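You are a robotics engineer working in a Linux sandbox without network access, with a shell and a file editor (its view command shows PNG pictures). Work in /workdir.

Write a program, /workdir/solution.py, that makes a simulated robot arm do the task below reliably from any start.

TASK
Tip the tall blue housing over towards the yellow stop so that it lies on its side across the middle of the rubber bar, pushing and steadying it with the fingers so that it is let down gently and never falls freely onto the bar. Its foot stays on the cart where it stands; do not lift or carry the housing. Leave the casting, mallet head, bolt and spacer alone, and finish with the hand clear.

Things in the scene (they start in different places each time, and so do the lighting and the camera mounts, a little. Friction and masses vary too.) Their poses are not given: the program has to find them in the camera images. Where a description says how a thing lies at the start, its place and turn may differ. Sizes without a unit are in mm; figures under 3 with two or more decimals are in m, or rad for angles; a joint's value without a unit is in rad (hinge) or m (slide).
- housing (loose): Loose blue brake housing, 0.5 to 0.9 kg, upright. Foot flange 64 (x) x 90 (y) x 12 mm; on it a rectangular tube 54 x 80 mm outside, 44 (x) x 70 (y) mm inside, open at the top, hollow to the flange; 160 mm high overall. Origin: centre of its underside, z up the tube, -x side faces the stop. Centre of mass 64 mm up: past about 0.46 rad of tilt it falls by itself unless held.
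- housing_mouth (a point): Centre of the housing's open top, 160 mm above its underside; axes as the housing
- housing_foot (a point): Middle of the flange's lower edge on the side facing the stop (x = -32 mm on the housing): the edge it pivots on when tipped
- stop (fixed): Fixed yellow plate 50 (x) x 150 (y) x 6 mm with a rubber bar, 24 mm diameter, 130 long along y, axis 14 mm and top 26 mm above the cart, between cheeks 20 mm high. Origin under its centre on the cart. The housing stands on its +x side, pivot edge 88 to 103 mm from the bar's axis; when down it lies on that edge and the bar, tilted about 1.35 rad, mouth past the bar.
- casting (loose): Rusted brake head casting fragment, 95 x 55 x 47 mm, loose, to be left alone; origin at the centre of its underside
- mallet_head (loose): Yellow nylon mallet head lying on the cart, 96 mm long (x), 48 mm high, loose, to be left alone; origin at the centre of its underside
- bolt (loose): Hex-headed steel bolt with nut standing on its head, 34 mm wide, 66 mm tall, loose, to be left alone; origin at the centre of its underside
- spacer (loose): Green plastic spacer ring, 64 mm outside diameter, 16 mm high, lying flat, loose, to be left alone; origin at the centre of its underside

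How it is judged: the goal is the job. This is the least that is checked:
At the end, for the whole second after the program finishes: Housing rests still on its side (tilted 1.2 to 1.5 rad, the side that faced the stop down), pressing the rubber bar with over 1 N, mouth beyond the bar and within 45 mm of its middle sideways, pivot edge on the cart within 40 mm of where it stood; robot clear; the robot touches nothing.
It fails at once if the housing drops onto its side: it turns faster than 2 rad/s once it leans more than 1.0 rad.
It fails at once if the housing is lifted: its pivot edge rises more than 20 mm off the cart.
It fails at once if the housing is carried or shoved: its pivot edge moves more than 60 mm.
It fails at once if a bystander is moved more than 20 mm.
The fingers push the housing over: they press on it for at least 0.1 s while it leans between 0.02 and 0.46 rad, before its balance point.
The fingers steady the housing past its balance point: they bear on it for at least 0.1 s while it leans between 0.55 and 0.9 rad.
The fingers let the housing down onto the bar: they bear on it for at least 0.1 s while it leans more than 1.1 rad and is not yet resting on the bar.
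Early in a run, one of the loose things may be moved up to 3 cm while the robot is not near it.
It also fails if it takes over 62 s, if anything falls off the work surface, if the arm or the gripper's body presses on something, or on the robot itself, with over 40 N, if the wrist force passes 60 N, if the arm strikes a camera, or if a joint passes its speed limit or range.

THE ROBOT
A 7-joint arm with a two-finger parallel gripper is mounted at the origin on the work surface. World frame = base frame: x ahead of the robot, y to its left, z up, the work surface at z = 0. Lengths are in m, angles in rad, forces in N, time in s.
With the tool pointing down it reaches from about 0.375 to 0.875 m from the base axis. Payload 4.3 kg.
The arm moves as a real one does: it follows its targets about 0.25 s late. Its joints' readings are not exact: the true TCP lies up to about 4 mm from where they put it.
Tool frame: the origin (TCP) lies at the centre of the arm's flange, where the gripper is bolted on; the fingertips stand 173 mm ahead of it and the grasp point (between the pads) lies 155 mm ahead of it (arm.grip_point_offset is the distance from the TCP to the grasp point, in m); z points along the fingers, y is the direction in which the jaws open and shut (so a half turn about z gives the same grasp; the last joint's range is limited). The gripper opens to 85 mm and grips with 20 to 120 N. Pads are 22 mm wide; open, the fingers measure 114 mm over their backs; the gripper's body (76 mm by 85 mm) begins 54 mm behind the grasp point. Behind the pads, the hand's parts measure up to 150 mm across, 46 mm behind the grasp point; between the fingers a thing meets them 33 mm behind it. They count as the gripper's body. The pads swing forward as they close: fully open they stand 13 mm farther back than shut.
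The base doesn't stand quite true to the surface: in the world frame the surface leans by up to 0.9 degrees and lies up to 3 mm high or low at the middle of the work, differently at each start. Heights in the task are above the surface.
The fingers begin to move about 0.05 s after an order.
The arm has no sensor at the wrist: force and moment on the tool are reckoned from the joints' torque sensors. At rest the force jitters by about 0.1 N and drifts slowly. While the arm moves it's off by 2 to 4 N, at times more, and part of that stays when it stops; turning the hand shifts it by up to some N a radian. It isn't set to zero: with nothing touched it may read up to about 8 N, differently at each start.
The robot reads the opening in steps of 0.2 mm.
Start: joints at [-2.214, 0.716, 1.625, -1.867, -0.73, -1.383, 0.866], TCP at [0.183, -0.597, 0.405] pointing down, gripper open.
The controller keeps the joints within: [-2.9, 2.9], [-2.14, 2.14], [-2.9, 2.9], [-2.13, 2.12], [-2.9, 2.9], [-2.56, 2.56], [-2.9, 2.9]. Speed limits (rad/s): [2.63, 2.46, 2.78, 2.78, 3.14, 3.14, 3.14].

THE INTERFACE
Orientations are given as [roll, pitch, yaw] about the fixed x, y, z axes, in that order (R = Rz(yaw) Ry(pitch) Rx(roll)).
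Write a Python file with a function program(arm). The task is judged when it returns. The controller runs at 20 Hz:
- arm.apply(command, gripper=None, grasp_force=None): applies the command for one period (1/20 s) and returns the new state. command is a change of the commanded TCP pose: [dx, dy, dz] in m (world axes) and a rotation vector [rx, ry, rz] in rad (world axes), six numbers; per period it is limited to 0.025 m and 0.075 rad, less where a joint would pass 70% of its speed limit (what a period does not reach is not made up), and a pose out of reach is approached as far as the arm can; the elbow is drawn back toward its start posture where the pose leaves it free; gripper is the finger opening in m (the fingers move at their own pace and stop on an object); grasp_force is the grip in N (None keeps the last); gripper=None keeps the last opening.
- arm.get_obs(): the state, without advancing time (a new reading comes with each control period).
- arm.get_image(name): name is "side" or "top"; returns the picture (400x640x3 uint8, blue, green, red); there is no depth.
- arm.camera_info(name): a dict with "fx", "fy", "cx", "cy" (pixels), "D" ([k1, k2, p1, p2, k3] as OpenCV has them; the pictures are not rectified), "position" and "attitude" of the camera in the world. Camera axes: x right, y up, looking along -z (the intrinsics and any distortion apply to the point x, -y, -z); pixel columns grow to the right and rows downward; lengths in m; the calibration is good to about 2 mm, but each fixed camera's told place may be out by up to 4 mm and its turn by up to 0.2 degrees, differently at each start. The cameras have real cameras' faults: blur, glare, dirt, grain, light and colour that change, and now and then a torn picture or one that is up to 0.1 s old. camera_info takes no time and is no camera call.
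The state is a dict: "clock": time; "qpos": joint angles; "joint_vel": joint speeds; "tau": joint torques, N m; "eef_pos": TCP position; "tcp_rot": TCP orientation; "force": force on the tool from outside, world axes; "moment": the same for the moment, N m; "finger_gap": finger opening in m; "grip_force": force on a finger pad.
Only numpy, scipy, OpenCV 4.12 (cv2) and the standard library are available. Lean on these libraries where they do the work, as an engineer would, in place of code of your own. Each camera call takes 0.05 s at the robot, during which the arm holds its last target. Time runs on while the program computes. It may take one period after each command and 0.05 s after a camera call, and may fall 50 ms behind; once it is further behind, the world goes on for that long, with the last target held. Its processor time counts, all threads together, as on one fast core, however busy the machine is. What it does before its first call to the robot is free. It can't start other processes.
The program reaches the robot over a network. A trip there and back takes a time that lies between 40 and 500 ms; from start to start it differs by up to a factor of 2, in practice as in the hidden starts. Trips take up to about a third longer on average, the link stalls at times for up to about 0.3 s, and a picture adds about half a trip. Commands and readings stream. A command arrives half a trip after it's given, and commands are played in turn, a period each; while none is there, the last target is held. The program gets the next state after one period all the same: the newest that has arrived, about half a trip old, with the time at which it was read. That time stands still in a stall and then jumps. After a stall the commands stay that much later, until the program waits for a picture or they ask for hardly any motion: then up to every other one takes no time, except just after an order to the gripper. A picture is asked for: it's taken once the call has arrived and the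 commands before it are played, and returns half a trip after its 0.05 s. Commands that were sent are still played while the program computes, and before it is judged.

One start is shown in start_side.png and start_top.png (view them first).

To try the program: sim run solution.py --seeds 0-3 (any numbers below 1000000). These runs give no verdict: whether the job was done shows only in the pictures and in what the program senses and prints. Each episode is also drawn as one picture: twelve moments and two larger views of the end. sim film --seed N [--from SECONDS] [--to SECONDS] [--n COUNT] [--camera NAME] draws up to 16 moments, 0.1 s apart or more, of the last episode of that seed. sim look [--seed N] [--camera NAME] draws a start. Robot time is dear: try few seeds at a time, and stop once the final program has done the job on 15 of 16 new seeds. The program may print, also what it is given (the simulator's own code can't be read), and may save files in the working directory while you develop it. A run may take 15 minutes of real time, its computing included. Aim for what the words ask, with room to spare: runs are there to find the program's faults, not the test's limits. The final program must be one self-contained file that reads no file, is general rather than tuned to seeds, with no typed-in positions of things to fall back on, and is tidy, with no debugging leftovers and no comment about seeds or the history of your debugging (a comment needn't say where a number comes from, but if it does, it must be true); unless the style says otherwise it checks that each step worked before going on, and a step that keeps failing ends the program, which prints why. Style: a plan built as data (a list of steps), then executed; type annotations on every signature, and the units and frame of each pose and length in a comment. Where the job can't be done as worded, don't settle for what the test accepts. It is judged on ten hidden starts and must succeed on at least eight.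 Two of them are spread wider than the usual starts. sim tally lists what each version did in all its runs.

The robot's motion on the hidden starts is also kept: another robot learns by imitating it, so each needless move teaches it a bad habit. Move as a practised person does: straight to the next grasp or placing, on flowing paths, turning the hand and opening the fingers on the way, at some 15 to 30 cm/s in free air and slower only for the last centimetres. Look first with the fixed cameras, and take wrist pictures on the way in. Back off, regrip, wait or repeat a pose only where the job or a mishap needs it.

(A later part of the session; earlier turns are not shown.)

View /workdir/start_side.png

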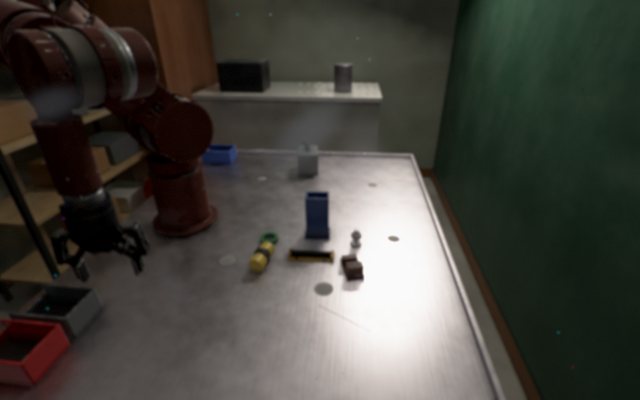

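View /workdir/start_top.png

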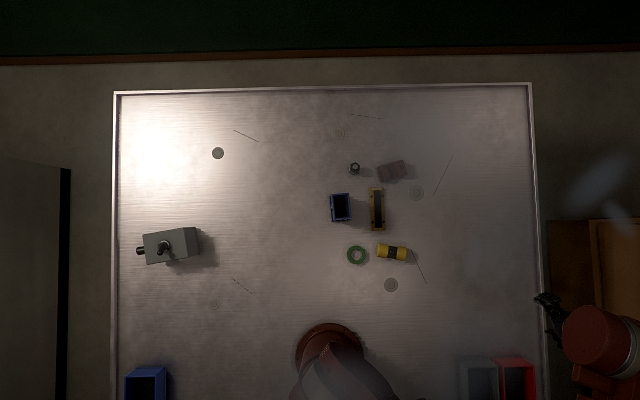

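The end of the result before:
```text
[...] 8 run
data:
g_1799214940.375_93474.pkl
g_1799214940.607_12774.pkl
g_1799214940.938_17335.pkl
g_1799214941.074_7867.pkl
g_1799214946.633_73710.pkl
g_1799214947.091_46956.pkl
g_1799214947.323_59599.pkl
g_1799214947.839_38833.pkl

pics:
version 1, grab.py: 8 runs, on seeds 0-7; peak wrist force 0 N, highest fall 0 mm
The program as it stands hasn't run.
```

```bash
cd /workdir; cat > mont.py <<'E'
import pickle,glob,cv2,numpy as np,sys
fs=sorted(glob.glob('data/g_*.pkl'))
T=[];S=[]
for f in fs[:8]:
    d=pickle.load(open(f,'rb'))
    T.append(cv2.resize(d['img']['top'][0][120:290,250:450],None,fx=2.4,fy=2.4,interpolation=cv2.INTER_CUBIC))
    S.append(cv2.resize(d['img']['side'][0][140:310,220:420],None,fx=2.4,fy=2.4,interpolation=cv2.INTER_CUBIC))
cv2.imwrite('m.png',np.vstack([np.hstack(T[:4]),np.hstack(S[:4]),np.hstack(T[4:]),np.hstack(S[4:])]))
E
python3 mont.py
```

View /workdir/m.png

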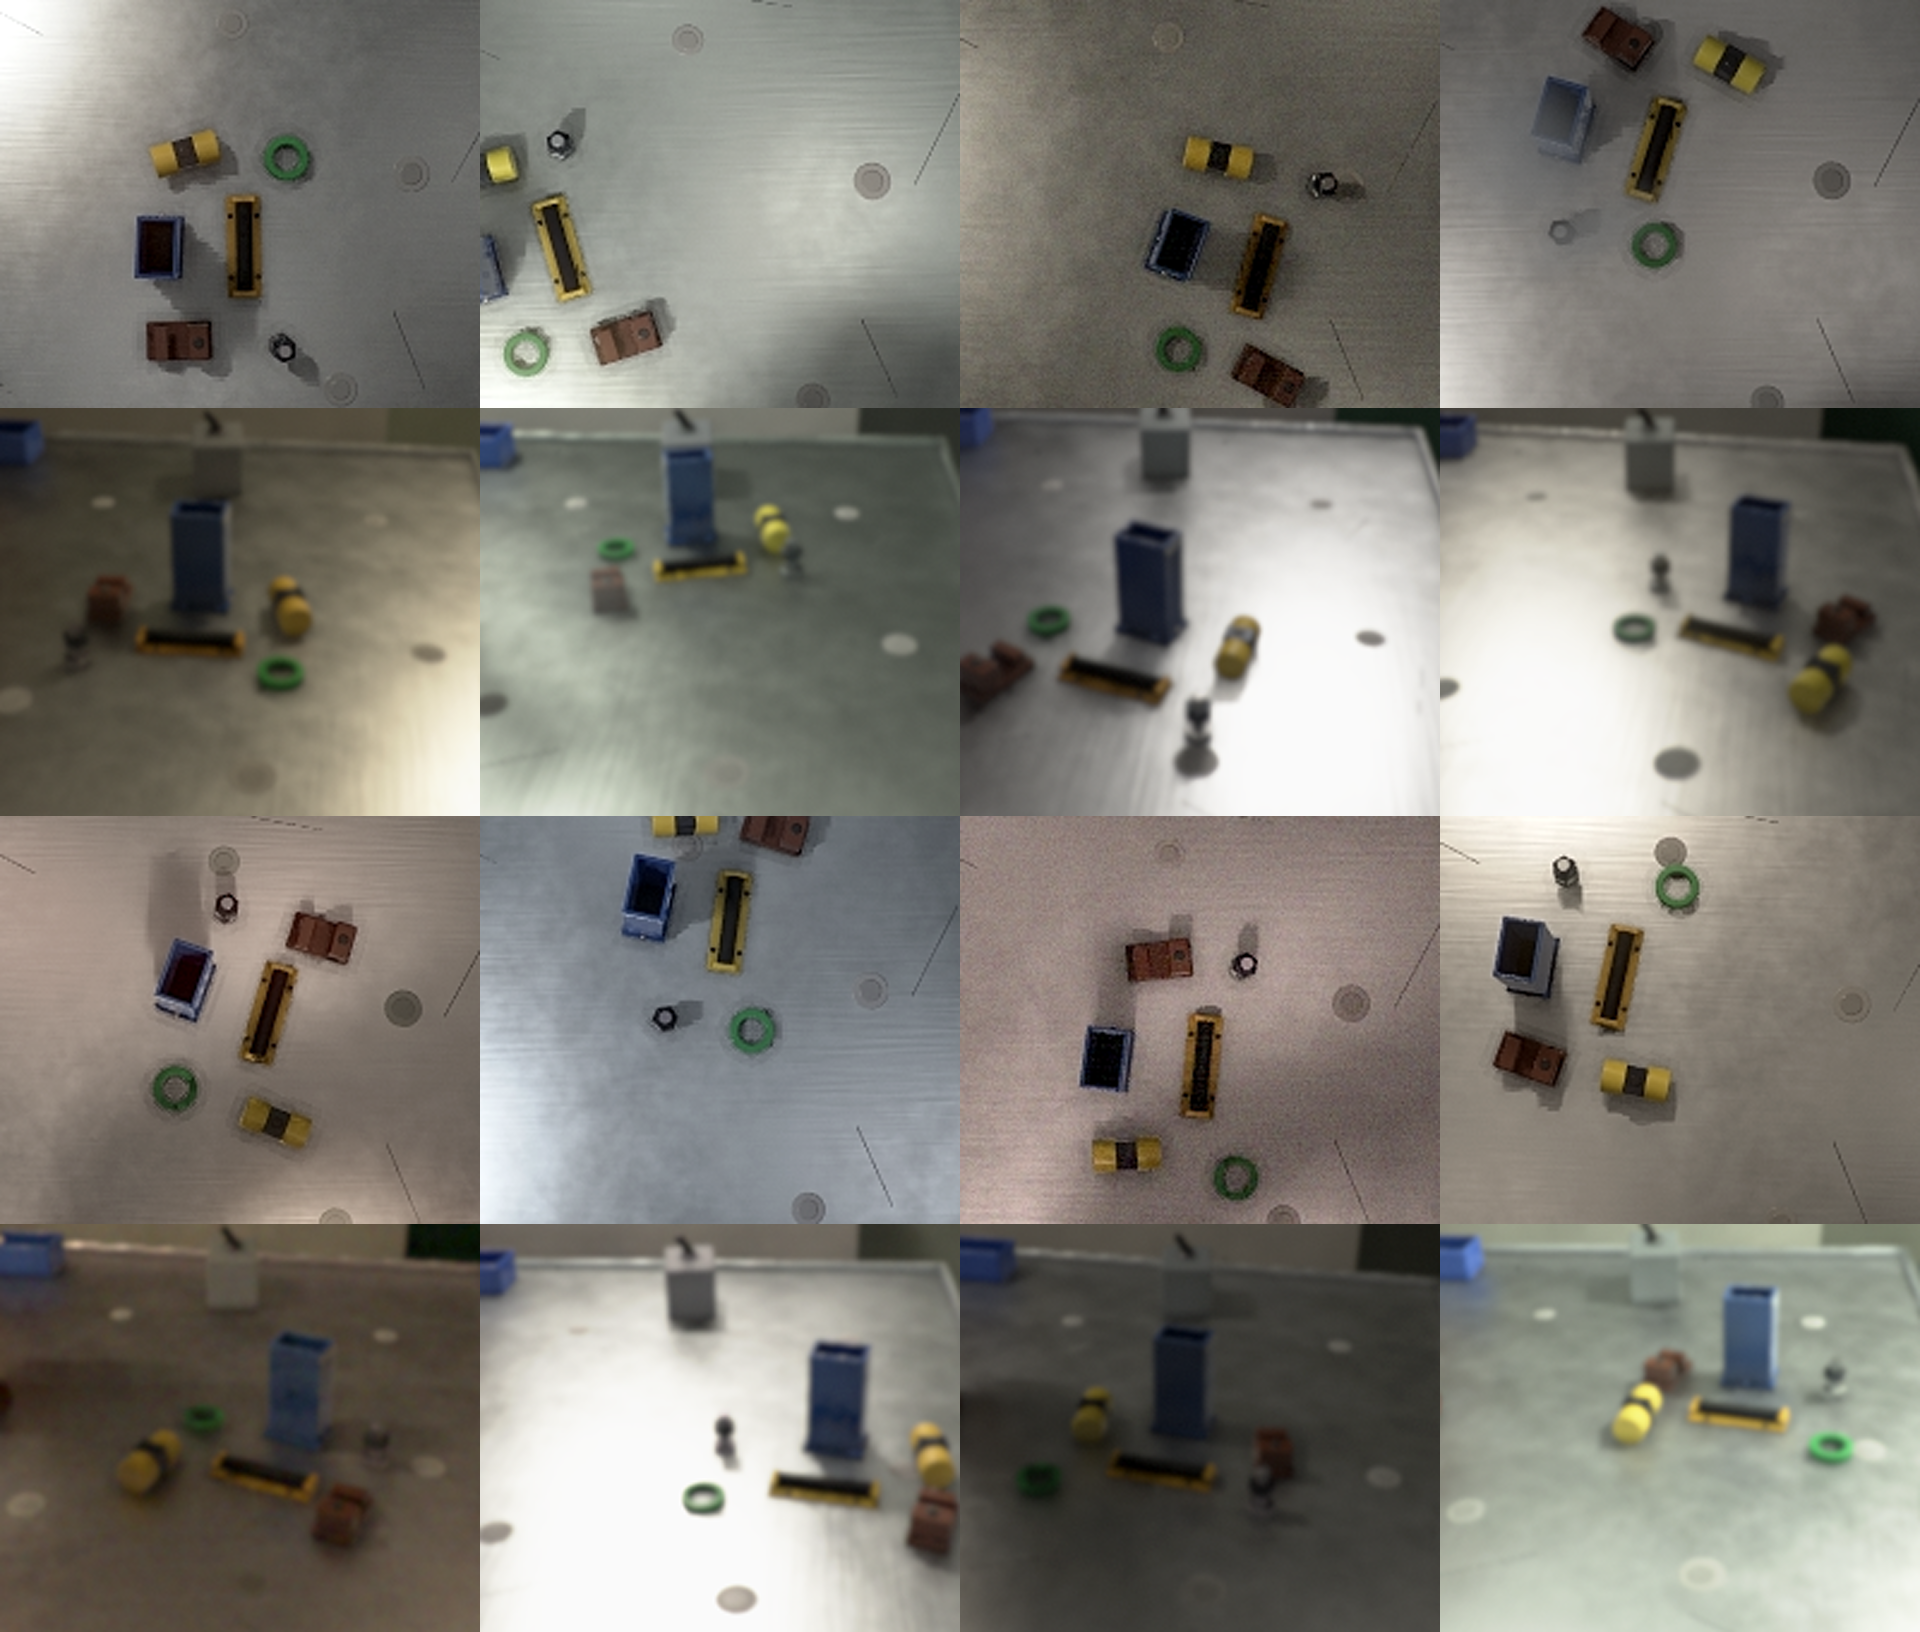

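```bash
cd /workdir; cat > z.py <<'E'
import pickle,glob,cv2,numpy as np,sys
fs=sorted(glob.glob('data/g_*.pkl'))
T=[]
for i,(x,y) in {0:(300,195),3:(285,150),4:(308,168),7:(268,158)}.items():
    d=pickle.load(open(fs[i],'rb'))
    T.append(cv2.resize(d['img']['top'][0][y:y+58,x:x+75],None,fx=10,fy=10,interpolation=cv2.INTER_NEAREST))
cv2.imwrite('m.png',np.vstack([np.hstack(T[:2]),np.hstack(T[2:])]))
E
python3 z.py
cat > idle.py <<'E'
import numpy as np, cv2, pickle, time
def program(arm):
    o=arm.get_obs()
    d={'obs':o,'info':{n:arm.camera_info(n) for n in('side','top')},'img':{n:[arm.get_image(n) for _ in range(1)] for n in('side','top')}}
    k=int(abs(d['info']['top']['position'][0])*1e7)%100000
    d['t']=[0]
    while o['clock']<6:
        for _ in range(5): o=arm.apply(np.zeros(6))
        for n in('top','side'): d['img'][n].append(arm.get_image(n))
        d['t'].append(o['clock'])
    print(k)
    pickle.dump(d,open(f'data/g_{time.time():.3f}_{k}.pkl','wb'))
E
sim run idle.py --seeds 8-13
```

View /workdir/m.png

```text
seed 8: ran (7.81 s)
  peaks (forces smoothed over 0.04 s; joint_speed as a share of its limit): {'wrist_N': 0.04, 'joint_speed': 0.0}
  printed:
    30134
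seed 9: ran (7.81 s)
  peaks (forces smoothed over 0.04 s; joint_speed as a share of its limit): {'wrist_N': 0.04, 'joint_speed': 0.0}
  printed:
    63868
seed 10: ran (7.65 s)
  peaks (forces smoothed over 0.04 s; joint_speed as a share of its limit): {'wrist_N': 0.02, 'joint_speed': 0.0}
  printed:
    41612
seed 11: ran (7.87 s)
  peaks (forces smoothed over 0.04 s; joint_speed as a share of its limit): {'wrist_N': 0.03, 'joint_speed': 0.0}
  printed:
    49664
seed 12: ran (7.93 s)
  peaks (forces smoothed over 0.04 s; joint_speed as a share of its limit): {'wrist_N': 0.01, 'joint_speed': 0.0}
  printed:
    25328
seed 13: ran (7.76 s)
  peaks (forces smoothed over 0.04 s; joint_speed as a share of its limit): {'wrist_N': 0.02, 'joint_speed': 0.0}
  printed:
    98701
seed 8 drawn, picture: /workdir/pics/film_14_8.png
seed 9 drawn, picture: /workdir/pics/film_14_9.png
seed 10 drawn, picture: /workdir/pics/film_14_10.png
seed 11 drawn, picture: /workdir/pics/film_14_11.png
seed 12 drawn, picture: /workdir/pics/film_14_12.png
seed 13 drawn, picture: /workdir/pics/film_14_13.png
6 run
```

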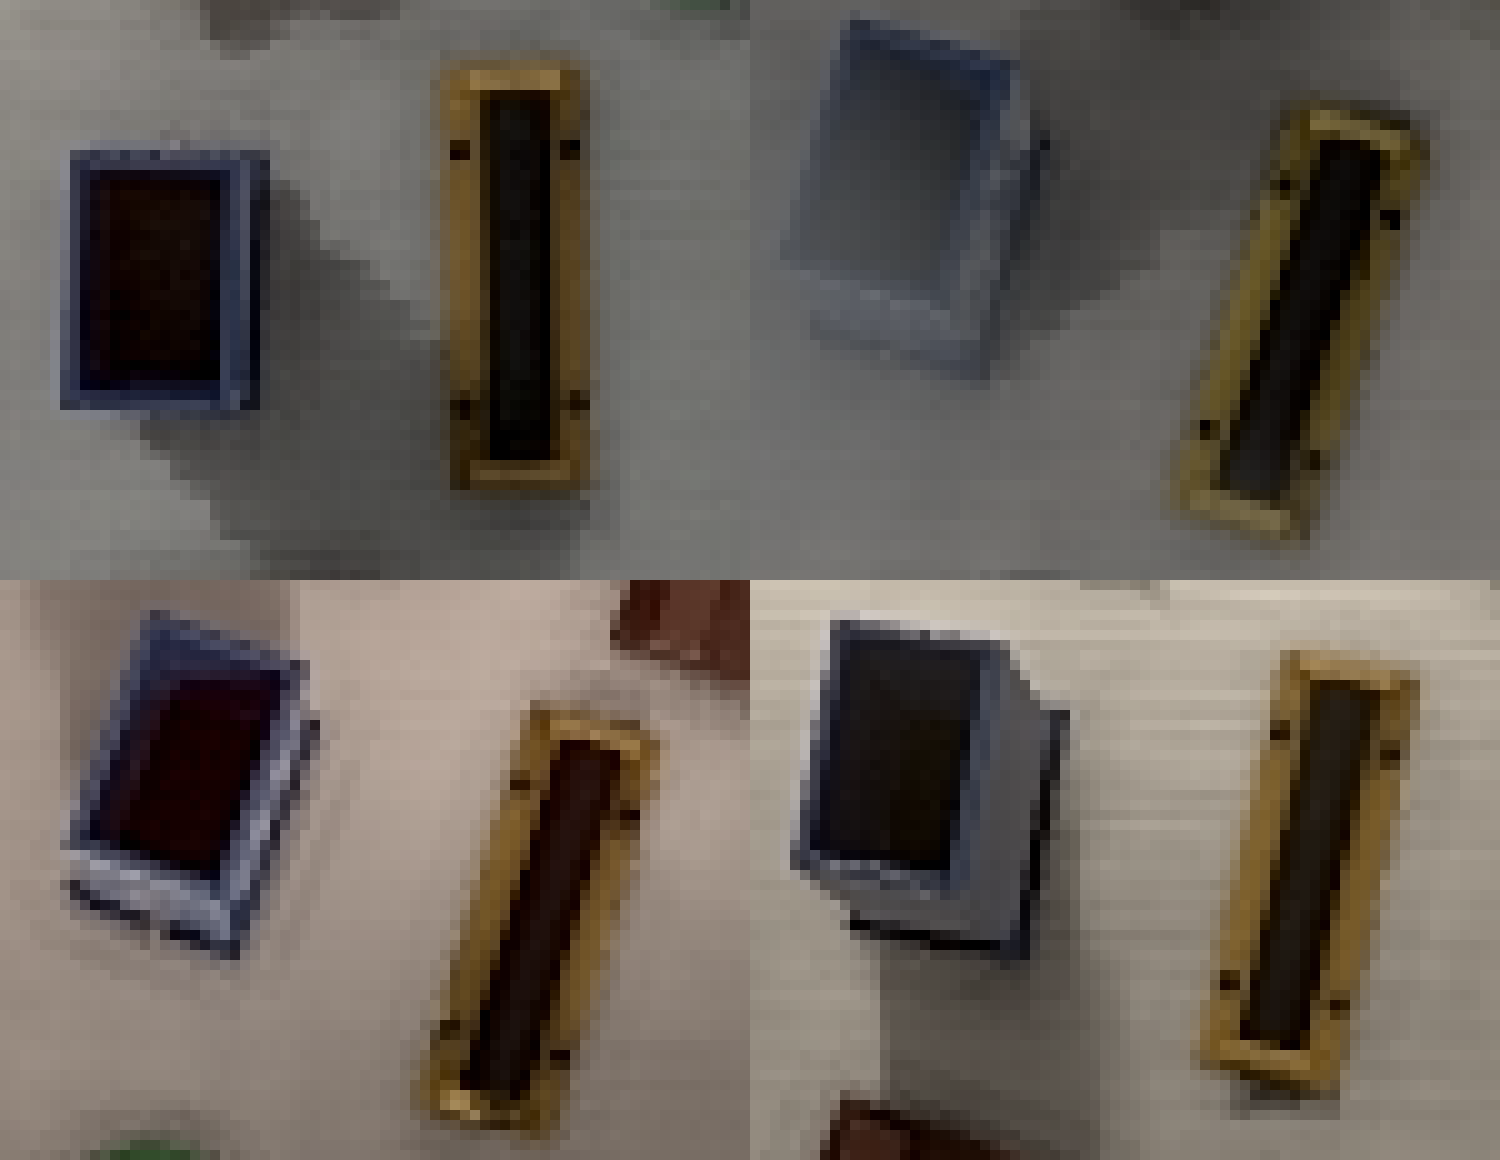

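```bash
cd /workdir; cat > vis.py <<'E'
from __future__ import annotations

from dataclasses import dataclass, replace
from typing import Any, Callable

import cv2
import numpy as np
from scipy.interpolate import BPoly, PchipInterpolator
from scipy.optimize import brentq, least_squares
from scipy.spatial.transform import Rotation, Slerp

Array = np.ndarray

# The parts, in m, each in its own frame (origin at the centre of its underside).
FLANGE = (0.064, 0.090, 0.012)
TUBE = (0.054, 0.080, 0.160)
BORE = (0.044, 0.070)
PIVOT = np.array([-FLANGE[0] / 2, 0.0, 0.0])
MOUTH = np.array([0.0, 0.0, TUBE[2]])
BAR_RADIUS = 0.012
BAR_AXIS_HEIGHT = 0.014
PIVOT_TO_BAR = 0.0955  # middle of the range the task gives


class Failure(Exception):
    """A step did not work; the message says why."""


@dataclass(frozen=True)
class Placement:
    """Pose of a part: its origin when upright (m, world), its turn about the
    vertical (rad) and its tilt about the housing's pivot edge (rad)."""

    x: float
    y: float
    yaw: float
    tilt: float = 0.0
    z: float = 0.0

    @property
    def xy(self) -> Array:
        return np.array([self.x, self.y])

    def to_world(self, points: Array) -> Array:
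        """Points in the part's frame (m) -> world (m)."""
        tipped = Rotation.from_euler("y", -self.tilt).apply(points - PIVOT) + PIVOT
        return Rotation.from_euler("z", self.yaw).apply(tipped) + [self.x, self.y, self.z]

    def to_upright(self, points: Array) -> Array:
        """World points (m) -> the frame the part has when upright (m)."""
        return Rotation.from_euler("z", -self.yaw).apply(points - [self.x, self.y, self.z])


# ---------------------------------------------------------------- seeing

BLUR = {"top": 0.7, "side": 1.7}  # width of an edge in each camera, px


@dataclass(frozen=True)
class View:
    """A picture and the calibration of its camera."""

    image: Array  # BGR, float32
    matrix: Array  # px
    distortion: Array
    position: Array  # m, world
    rotation: Array  # OpenCV camera axes -> world
    blur: float  # px

    def project(self, points: Array) -> Array:
        """World points (m) -> pixels (column, row)."""
        local = (points.reshape(-1, 3) - self.position) @ self.rotation
        pixels, _ = cv2.projectPoints(local, np.zeros(3), np.zeros(3), self.matrix, self.distortion)
        return pixels.reshape(*points.shape[:-1], 2)


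def take_view(arm: Any, name: str) -> View:
    info = arm.camera_info(name)
    return View(
        image=arm.get_image(name).astype(np.float32),
        matrix=np.array([[info["fx"], 0, info["cx"]], [0, info["fy"], info["cy"]], [0, 0, 1]]),
        distortion=np.asarray(info["D"], float),
        position=np.asarray(info["position"], float),
        rotation=Rotation.from_euler("xyz", info["attitude"]).as_matrix() * [1, -1, -1],
        blur=BLUR[name],
    )


@dataclass(frozen=True)
class Face:
    corners: Array  # 4 x 3, m, part frame, anticlockwise from outside
    look: tuple[float, float]  # rough (blueness, darkness) against the cart


def box(size_x: float, size_y: float, bottom: float, top: float,
        look: tuple[float, float]) -> list[Face]:
    """The four sides and, last, the top of a box centred on the part's z axis (m)."""
    ring = np.array([[1, -1], [1, 1], [-1, 1], [-1, -1]]) * [size_x / 2, size_y / 2]
    low, high = (np.column_stack([ring, np.full(4, z)]) for z in (bottom, top))
    sides = [np.array([low[i - 1], low[i], high[i], high[i - 1]]) for i in range(4)]
    return [Face(corners, look) for corners in [*sides, high]]


# Later faces hide earlier ones.
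HOUSING = [
    *box(*FLANGE[:2], 0.0, FLANGE[2], (1.0, 0.6)),
    *box(*TUBE[:2], FLANGE[2], TUBE[2], (1.0, 0.5)),
    box(*BORE, 0.0, TUBE[2], (0.3, 1.0))[-1],
]
STOP = [
    box(0.050, 0.150, 0.0, 0.006, (-1.0, 0.3))[-1],
    box(2 * BAR_RADIUS, 0.130, 0.0, BAR_AXIS_HEIGHT, (0.0, 1.0))[-1],
]


def outlines(view: View, part: list[Face], place: Placement) -> Array:
    """Pixel corners of every face of the part."""
    corners = np.concatenate([face.corners for face in part])
    return view.project(place.to_world(corners)).reshape(-1, 4, 2).astype(np.float32)


def window(view: View, quads: Array, margin: int) -> Array:
    """Grid of the pixels (column, row) in and around the outlines."""
    low = np.maximum(quads.min(axis=(0, 1)).astype(int) - margin, 0)
    high = np.minimum(quads.max(axis=(0, 1)).astype(int) + margin + 2, view.image.shape[1::-1])
    if np.any(high - low <= margin):
        raise Failure("a part is out of the picture")
    return np.dstack(np.meshgrid(np.arange(low[0], high[0]), np.arange(low[1], high[1])))


def coverage(quads: Array, pixels: Array, blur: float) -> Array:
    """Share of each pixel (rows) that each face (columns) fills."""
    points = pixels.reshape(-1, 2).T.astype(np.float32)
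    shares = np.zeros((len(quads), points.shape[1]), np.float32)
    free = np.ones(points.shape[1], np.float32)
    for index in reversed(range(len(quads))):
        quad = quads[index]
        if cv2.contourArea(quad, oriented=True) > -0.5:  # turned away from the camera
            continue
        inward = (quad[[1, 2, 3, 0]] - quad)[:, ::-1] * np.float32([1, -1])
        inward /= np.linalg.norm(inward, axis=1, keepdims=True) * blur
        edge = np.tanh(inward @ points - (inward * quad).sum(axis=1, keepdims=True))
        inside = np.maximum(edge[:2] + edge[2:], 0).prod(axis=0) / 4
        shares[index] = np.minimum(inside, free)
        free -= shares[index]
    return shares.T


def appearance(view: View) -> list[Array]:
    """Blueness and darkness of each pixel."""
    blue, green, red = cv2.split(np.log(view.image + 25))
    return [blue - (green + red) / 2, -green]


def search(views: list[View], part: list[Face], guesses: list[Placement],
           radius: float) -> Placement:
    """Best template match of the part within radius (m, world x and y) of any guess."""
    steps = np.arange(-radius, radius, 0.004)
    shifts = np.stack(np.meshgrid(steps, steps, [0.0]), axis=-1).reshape(-1, 3)  # m, world
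    scores = np.zeros((len(guesses), len(shifts)))
    looks = np.float32([face.look for face in part])
    for view in views:
        layers = appearance(view)
        origins = {(guess.x, guess.y, guess.z) for guess in guesses}
        moves = {at: view.project(shifts + at) - view.project(np.array(at)) for at in origins}
        for guess, score in zip(guesses, scores):
            quads = outlines(view, part, guess)
            pixels = window(view, quads, 4)
            size = np.array(pixels.shape[1::-1])
            corners = np.rint(pixels[0, 0] + moves[guess.x, guess.y, guess.z]).astype(int)
            corners = np.clip(corners, 0, view.image.shape[1::-1] - size)
            low, high = corners.min(axis=0), corners.max(axis=0) + size
            templates = (coverage(quads, pixels, view.blur) @ looks).T
            for layer, template in zip(layers, templates):
                match = cv2.matchTemplate(layer[low[1]:high[1], low[0]:high[0]],
                                          template.reshape(size[::-1]), cv2.TM_CCOEFF_NORMED)
                score += match[corners[:, 1] - low[1], corners[:, 0] - low[0]]
    best, shift = np.unravel_index(scores.argmax(), scores.shape)
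    search.score = scores.max() / 2 / len(views)
    x, y = guesses[best].xy + shifts[shift, :2]
    return replace(guesses[best], x=x, y=y)


def refine(views: list[View], part: list[Face], guess: Placement,
           free: tuple[str, ...]) -> Placement:
    """Adjust the free fields of the guess until evenly coloured faces, under
    smoothly varying light, explain the pictures best."""
    unit = {"x": 0.001, "y": 0.001, "yaw": 0.02, "tilt": 0.01}  # m or rad
    patches = []
    for view in views:
        quads = outlines(view, part, guess)
        pixels = window(view, quads, 6).reshape(-1, 2)
        pixels = pixels[coverage(quads, pixels, 2.0 + view.blur / 2).sum(axis=1) > 0.03]
        patches.append((view, pixels, view.image[pixels[:, 1], pixels[:, 0]].astype(float)))

    def placed(change: Array) -> Placement:
        return replace(guess, **{name: getattr(guess, name) + unit[name] * (value - 10)
                                 for name, value in zip(free, change)})

    def residuals(change: Array) -> Array:
        errors = []
        for view, pixels, colours in patches:
            shares = coverage(outlines(view, part, placed(change)), pixels, view.blur)
            cart = 1 - shares.sum(axis=1, keepdims=True)
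            slope = (pixels - pixels.mean(axis=0)) / 20
            basis = np.hstack([shares, cart, slope, slope * cart, slope * shares[:, -1:]])
            normal = basis.T @ basis + 0.05 * np.eye(basis.shape[1])
            centred = colours - colours.mean(axis=0)
            error = centred - basis @ np.linalg.solve(normal, basis.T @ centred)
            # Shadows change brightness rather than hue, so brightness counts less.
            errors.append((error - 0.6 * error.mean(axis=1, keepdims=True)).ravel() / centred.std())
        return np.concatenate(errors)

    fit = least_squares(residuals, np.full(len(free), 10.0), diff_step=0.01, ftol=1e-3, xtol=2e-3, max_nfev=15)
    refine.rms = np.sqrt(np.mean(fit.fun**2))
    return placed(fit.x)
E
cat > tv.py <<'E'
import os; os.environ['OPENBLAS_NUM_THREADS']='1'
from vis import *
import pickle,glob,time
cv2.setNumThreads(1)
class A:
    def __init__(s,d,i): s.d=d;s.i=i
    def camera_info(s,n): return s.d['info'][n]
    def get_image(s,n): return s.d['img'][n][s.i]
def draw(v,items,c,k=5,r=40):
    c=v.project(c).astype(int)-r
    im=cv2.resize(v.image[c[1]:c[1]+2*r,c[0]:c[0]+2*r],None,fx=k,fy=k,interpolation=cv2.INTER_CUBIC); im=np.clip(im*140/np.median(im),0,255).astype(np.uint8)
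    for p,pl in items:
        for q in outlines(v,p,pl):
            if cv2.contourArea(q,True)<0: cv2.polylines(im,[np.int32(((q-c+.5)*k-.5)*16)],True,(0,255,0),1,cv2.LINE_AA,4)
    return im
if __name__=='__main__':
  ims=[]
  for f in sorted(glob.glob('data/g_*.pkl')):
    d=pickle.load(open(f,'rb')); print(f)
    n=len(d['img']['top'])
    for i in sorted({0,1,n//2,n-1}):
        a=A(d,i); top,side=take_view(a,'top'),take_view(a,'side')
        t=time.time()
        s=search([top],STOP,[Placement(.6,0,y) for y in np.arange(0,np.pi,np.pi/20)],.4); s1=search.score
        t1=time.time()
        s=refine([top],STOP,s,('x','y','yaw')); r1=refine.rms
        g=[Placement(*replace(s,yaw=y).to_world(np.array([.1275,0,0]))[:2],y) for y in (s.yaw,s.yaw+np.pi)]
        h0=search([top,side],HOUSING,g,.07); s2=search.score
        h=refine([top],HOUSING,h0,('x','y','yaw')); r2=refine.rms
        hs=refine([side],HOUSING,h,('x','y')); r3=refine.rms
        print(i,'sc %.2f %.2f rms %.2f %.2f %.2f'%(s1,s2,r1,r2,r3),'h',(h.xy*1e3).round(1),'yaw %.3f d %.3f'%(h.yaw,h.yaw-s.yaw),'rel',(s.to_upright(h.to_world(PIVOT))[:2]*1e3).round(1),'side-top',((hs.xy-h.xy)*1e3).round(1),'coarse',((h0.xy-h.xy)*1e3).round(0),'t %.2f %.2f'%(t1-t,time.time()-t1))
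    ims.append(np.hstack([draw(v,[(STOP,s),(HOUSING,p)],h.to_world(np.array([-.05,0,.05])),4) for v,p in((top,h),(side,hs))]))
  while len(ims)%3: ims.append(ims[0]*0)
  cv2.imwrite('m.png',np.vstack([np.hstack(ims[i:i+3]) for i in range(0,len(ims),3)]))
E
python3 tv.py
python3 - <<'E'
import pickle,glob,cv2,numpy as np
for f in sorted(glob.glob('/workdir/data/g_*.pkl'))[8:]:
    d=pickle.load(open(f,'rb')); I=[cv2.GaussianBlur(i[100:300,200:480].astype(np.float32),(0,0),1.5).mean(2) for i in d['img']['top']]
    I=[i/i.mean() for i in I]
    print([(round(t,1),int((abs(i-I[0])>.2).sum())) for t,i in zip(d['t'],I)])
E
```

View /workdir/m.png

```text
data/g_1799214940.375_93474.pkl
0 sc 0.84 0.77 rms 0.16 0.10 0.17 h [442.6  44.9] yaw 1.560 d -0.037 rel [89.1  2.8] side-top [  6.5 -20.2] coarse [-1.  0.] t 0.10 0.05
1 sc 0.84 0.77 rms 0.16 0.10 0.17 h [442.5  44.9] yaw 1.559 d -0.038 rel [89.1  2.8] side-top [  6.6 -20.2] coarse [-1.  0.] t 0.10 0.05
2 sc 0.83 0.77 rms 0.16 0.10 0.17 h [442.5  45. ] yaw 1.560 d -0.037 rel [89.1  2.8] side-top [  6.6 -20.2] coarse [-1.  0.] t 0.10 0.05
data/g_1799214940.607_12774.pkl
0 sc 0.85 0.74 rms 0.17 0.14 0.16 h [437.  271.1] yaw 1.830 d -0.011 rel [92.8 -3. ] side-top [  7.6 -14.7] coarse [ 2. -0.] t 0.11 0.05
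1 sc 0.85 0.74 rms 0.17 0.14 0.16 h [437.  271.1] yaw 1.830 d -0.010 rel [92.8 -3. ] side-top [  7.6 -14.4] coarse [ 2. -0.] t 0.10 0.05
2 sc 0.85 0.74 rms 0.17 0.14 0.16 h [437.  271.1] yaw 1.830 d -0.011 rel [92.8 -3.1] side-top [  7.6 -14.7] coarse [ 2. -0.] t 0.10 0.05
data/g_1799214940.938_17335.pkl
0 sc 0.85 0.84 rms 0.22 0.15 0.11 h [469.7 -62.4] yaw 1.244 d -0.061 rel [96.1  8.6] side-top [  0.4 -19.3] coarse [ 0. -0.] t 0.10 0.06
1 sc 0.84 0.83 rms 0.22 0.15 0.11 h [469.8 -62.5] yaw 1.244 d -0.061 rel [96.   8.4] side-top [  0.4 -19.2] coarse [ 0. -0.] t 0.11 0.06
2 sc 0.85 0.84 rms 0.22 0.15 0.11 h [469.7 -62.4] yaw 1.244 d -0.062 rel [96.   8.4] side-top [  0.4 -19.3] coarse [ 0. -0.] t 0.10 0.06
data/g_1799214941.074_7867.pkl
0 sc 0.89 0.75 rms 0.16 0.15 0.13 h [641.5  67.2] yaw 1.295 d 0.032 rel [100.6   8.5] side-top [-2.  -1.2] coarse [ 2. -2.] t 0.10 0.04
1 sc 0.89 0.75 rms 0.16 0.15 0.13 h [641.5  67.2] yaw 1.295 d 0.033 rel [100.6   8.5] side-top [-2.  -1.2] coarse [ 2. -2.] t 0.11 0.04
2 sc 0.89 0.75 rms 0.16 0.15 0.13 h [641.5  67.2] yaw 1.295 d 0.033 rel [100.7   8.4] side-top [-2.  -1.2] coarse [ 1. -2.] t 0.11 0.04
data/g_1799214946.633_73710.pkl
0 sc 0.87 0.74 rms 0.13 0.13 0.21 h [586.   4.] yaw 1.238 d -0.059 rel [98. -2.] side-top [-0.6  0.9] coarse [-2.  1.] t 0.12 0.05
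1 sc 0.87 0.74 rms 0.13 0.13 0.20 h [586.   4.] yaw 1.237 d -0.060 rel [97.9 -2.1] side-top [-0.   1.1] coarse [-2.  1.] t 0.11 0.04
2 sc 0.88 0.74 rms 0.13 0.12 0.21 h [586.   4.] yaw 1.237 d -0.060 rel [97.9 -2.1] side-top [0.1 1.2] coarse [-2.  1.] t 0.11 0.03
data/g_1799214947.091_46956.pkl
0 sc 0.86 0.80 rms 0.17 0.14 0.12 h [683.2   5.9] yaw 1.347 d -0.084 rel [87.3 -0.7] side-top [ 2.8 -8.6] coarse [-0. -1.] t 0.10 0.05
1 sc 0.86 0.80 rms 0.17 0.14 0.12 h [683.2   5.9] yaw 1.347 d -0.083 rel [87.3 -0.7] side-top [ 2.8 -8.5] coarse [-0. -1.] t 0.11 0.05
2 sc 0.86 0.80 rms 0.17 0.14 0.12 h [683.2   5.9] yaw 1.347 d -0.083 rel [87.3 -0.7] side-top [ 2.8 -8.6] coarse [-0. -1.] t 0.10 0.05
data/g_1799214947.323_59599.pkl
0 sc 0.82 0.82 rms 0.17 0.11 0.14 h [474.9  33.4] yaw 1.465 d -0.024 rel [103.4   2.7] side-top [4.9 5.2] coarse [-1. -2.] t 0.11 0.04
1 sc 0.82 0.84 rms 0.17 0.11 0.14 h [474.9  33.3] yaw 1.465 d -0.022 rel [103.1   3. ] side-top [5.  4.9] coarse [-0. -2.] t 0.11 0.04
2 sc 0.83 0.85 rms 0.17 0.11 0.14 h [474.9  33.4] yaw 1.463 d -0.025 rel [103.3   3.2] side-top [5.1 4.3] coarse [-0. -2.] t 0.11 0.04
data/g_1799214947.839_38833.pkl
0 sc 0.87 0.78 rms 0.13 0.09 0.12 h [602.4 145.3] yaw 1.446 d 0.054 rel [91.6  8.1] side-top [-1.8  7. ] coarse [0. 0.] t 0.11 0.05
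1 sc 0.87 0.78 rms 0.13 0.09 0.12 h [602.4 145.3] yaw 1.446 d 0.054 rel [91.6  8.1] side-top [-1.7  7. ] coarse [0. 0.] t 0.11 0.05
2 sc 0.87 0.78 rms 0.13 0.09 0.12 h [602.4 145.3] yaw 1.446 d 0.054 rel [91.6  8. ] side-top [-1.8  7. ] coarse [0. 0.] t 0.11 0.05
data/g_1799215339.629_41612.pkl
0 sc 0.87 0.80 rms 0.14 0.12 0.16 h [585.9  53.5] yaw 1.396 d 0.055 rel [ 95.6 -11.7] side-top [-0.9  6.5] coarse [-4.  0.] t 0.11 0.05
1 sc 0.87 0.80 rms 0.14 0.12 0.16 h [585.9  53.5] yaw 1.396 d 0.054 rel [ 95.6 -11.8] side-top [-0.6  6.5] coarse [-4.  0.] t 0.11 0.04
6 sc 0.87 0.80 rms 0.14 0.12 0.15 h [585.9  53.5] yaw 1.396 d 0.055 rel [ 95.6 -11.7] side-top [-0.9  7.2] coarse [-4.  0.] t 0.11 0.05
11 sc 0.87 0.80 rms 0.14 0.12 0.17 h [585.9  53.5] yaw 1.396 d 0.054 rel [ 95.7 -11.8] side-top [-0.6  6.1] coarse [-4.  0.] t 0.11 0.05
data/g_1799215340.672_63868.pkl
0 sc 0.85 0.76 rms 0.21 0.14 0.11 h [656.6 -64.7] yaw 1.799 d 0.056 rel [98.5  5.9] side-top [ -9.6 -10. ] coarse [-2.  0.] t 0.11 0.05
1 sc 0.85 0.76 rms 0.21 0.14 0.11 h [656.6 -64.8] yaw 1.798 d 0.057 rel [98.5  6.1] side-top [ -9.5 -11.7] coarse [-6.  0.] t 0.11 0.06
6 sc 0.84 0.76 rms 0.21 0.13 0.11 h [656.6 -64.6] yaw 1.799 d 0.059 rel [98.6  5.9] side-top [ -9.5 -11.8] coarse [-6.  0.] t 0.11 0.06
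12 sc 0.83 0.76 rms 0.21 0.14 0.11 h [656.6 -64.7] yaw 1.796 d 0.055 rel [98.5  5.9] side-top [ -9.4 -11.8] coarse [-6.  0.] t 0.11 0.06
data/g_1799215340.896_30134.pkl
0 sc 0.93 0.83 rms 0.13 0.12 0.21 h [546.4 157.2] yaw 1.718 d -0.019 rel [101.6  -2.6] side-top [-0.7 -2.6] coarse [-0. -5.] t 0.10 0.04
1 sc 0.93 0.83 rms 0.13 0.12 0.21 h [546.4 157.2] yaw 1.719 d -0.019 rel [101.6  -2.6] side-top [-0.6 -2.3] coarse [-0. -5.] t 0.11 0.04
6 sc 0.93 0.84 rms 0.13 0.12 0.21 h [546.4 157.2] yaw 1.718 d -0.020 rel [101.6  -2.6] side-top [-0.7 -2.5] coarse [-0. -5.] t 0.11 0.04
12 sc 0.93 0.84 rms 0.13 0.12 0.21 h [546.4 157.2] yaw 1.719 d -0.019 rel [101.6  -2.6] side-top [-0.8 -2.1] coarse [-0. -4.] t 0.11 0.04
data/g_1799215341.264_49664.pkl
0 sc 0.90 0.79 rms 0.16 0.12 0.12 h [630.  -24.3] yaw 1.202 d -0.066 rel [90.4 14.1] side-top [6.2 0.8] coarse [-1. -1.] t 0.11 0.05
1 sc 0.89 0.79 rms 0.16 0.12 0.11 h [629.9 -24.3] yaw 1.202 d -0.066 rel [90.4 14.1] side-top [6.1 0.8] coarse [-1. -1.] t 0.11 0.05
7 sc 0.92 0.84 rms 0.16 0.12 0.13 h [630.  -24.3] yaw 1.203 d -0.067 rel [90.4 13.9] side-top [6.4 0.7] coarse [ 3. -1.] t 0.11 0.05
13 sc 0.92 0.84 rms 0.16 0.11 0.13 h [630.  -24.3] yaw 1.203 d -0.067 rel [90.4 13.9] side-top [6.5 0.6] coarse [ 3. -1.] t 0.11 0.04
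data/g_1799215354.690_25328.pkl
0 sc 0.88 0.83 rms 0.13 0.11 0.17 h [540.3  86.3] yaw 1.297 d -0.065 rel [92.9 -3.4] side-top [-5.8 -0.5] coarse [-3.  2.] t 0.11 0.04
1 sc 0.88 0.79 rms 0.13 0.11 0.16 h [540.3  86.3] yaw 1.297 d -0.066 rel [92.9 -3.4] side-top [-6.1  0.1] coarse [-3.  2.] t 0.11 0.05
6 sc 0.88 0.79 rms 0.13 0.11 0.16 h [540.3  86.3] yaw 1.297 d -0.065 rel [92.9 -3.4] side-top [-6.1  0.3] coarse [-3.  2.] t 0.12 0.05
11 sc 0.88 0.79 rms 0.13 0.11 0.16 h [540.2  86.3] yaw 1.297 d -0.065 rel [93.  -3.4] side-top [-6.1  0.4] coarse [-3.  2.] t 0.11 0.05
data/g_1799215355.165_98701.pkl
0 sc 0.90 0.79 rms 0.18 0.14 0.11 h [703.5  42.8] yaw 1.328 d -0.091 rel [89.3 12.2] side-top [ -2.8 -14.7] coarse [-4. -1.] t 0.11 0.06
1 sc 0.90 0.79 rms 0.18 0.14 0.11 h [703.5  42.9] yaw 1.331 d -0.088 rel [89.3 12.2] side-top [ -2.8 -14.7] coarse [-4. -1.] t 0.12 0.06
7 sc 0.89 0.79 rms 0.17 0.14 0.11 h [703.5  42.8] yaw 1.331 d -0.090 rel [89.1 12.1] side-top [ -2.8 -14.5] coarse [ 0. -1.] t 0.11 0.06
13 sc 0.89 0.79 rms 0.18 0.14 0.11 h [703.6  42.8] yaw 1.331 d -0.089 rel [89.1 12. ] side-top [ -2.9 -14.6] coarse [-4. -1.] t 0.11 0.06
[(0, 0), (0.5, 0), (0.9, 0), (1.7, 0), (2.2, 0), (2.7, 0), (3.3, 0), (3.8, 0), (4.3, 0), (4.9, 0), (5.4, 0), (6.0, 0)]
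[(0, 0), (0.5, 0), (1.0, 0), (1.5, 0), (2.0, 0), (2.6, 0), (3.1, 0), (3.6, 0), (4.1, 0), (4.7, 0), (5.2, 0), (5.7, 0), (6.2, 0)]
[(0, 0), (0.5, 0), (1.0, 0), (1.5, 0), (2.0, 561), (2.7, 70), (3.2, 654), (3.7, 995), (4.2, 875), (4.7, 338), (5.2, 60), (5.7, 29), (6.2, 0)]
[(0, 0), (0.5, 0), (1.0, 0), (1.4, 0), (1.9, 0), (2.4, 20999), (2.9, 16704), (3.4, 24572), (3.9, 23912), (4.4, 22278), (4.8, 20136), (5.3, 24513), (5.8, 24315), (6.3, 23416)]
[(0, 0), (0.5, 0), (1.1, 0), (1.7, 0), (2.2, 0), (2.7, 0), (3.5, 0), (4.0, 0), (4.6, 0), (5.2, 0), (5.7, 0), (6.3, 0)]
[(0, 0), (0.5, 0), (0.9, 0), (1.4, 0), (1.9, 0), (2.4, 0), (2.8, 0), (3.3, 0), (3.8, 0), (4.3, 0), (4.8, 0), (5.2, 0), (5.7, 0), (6.2, 0)]
```

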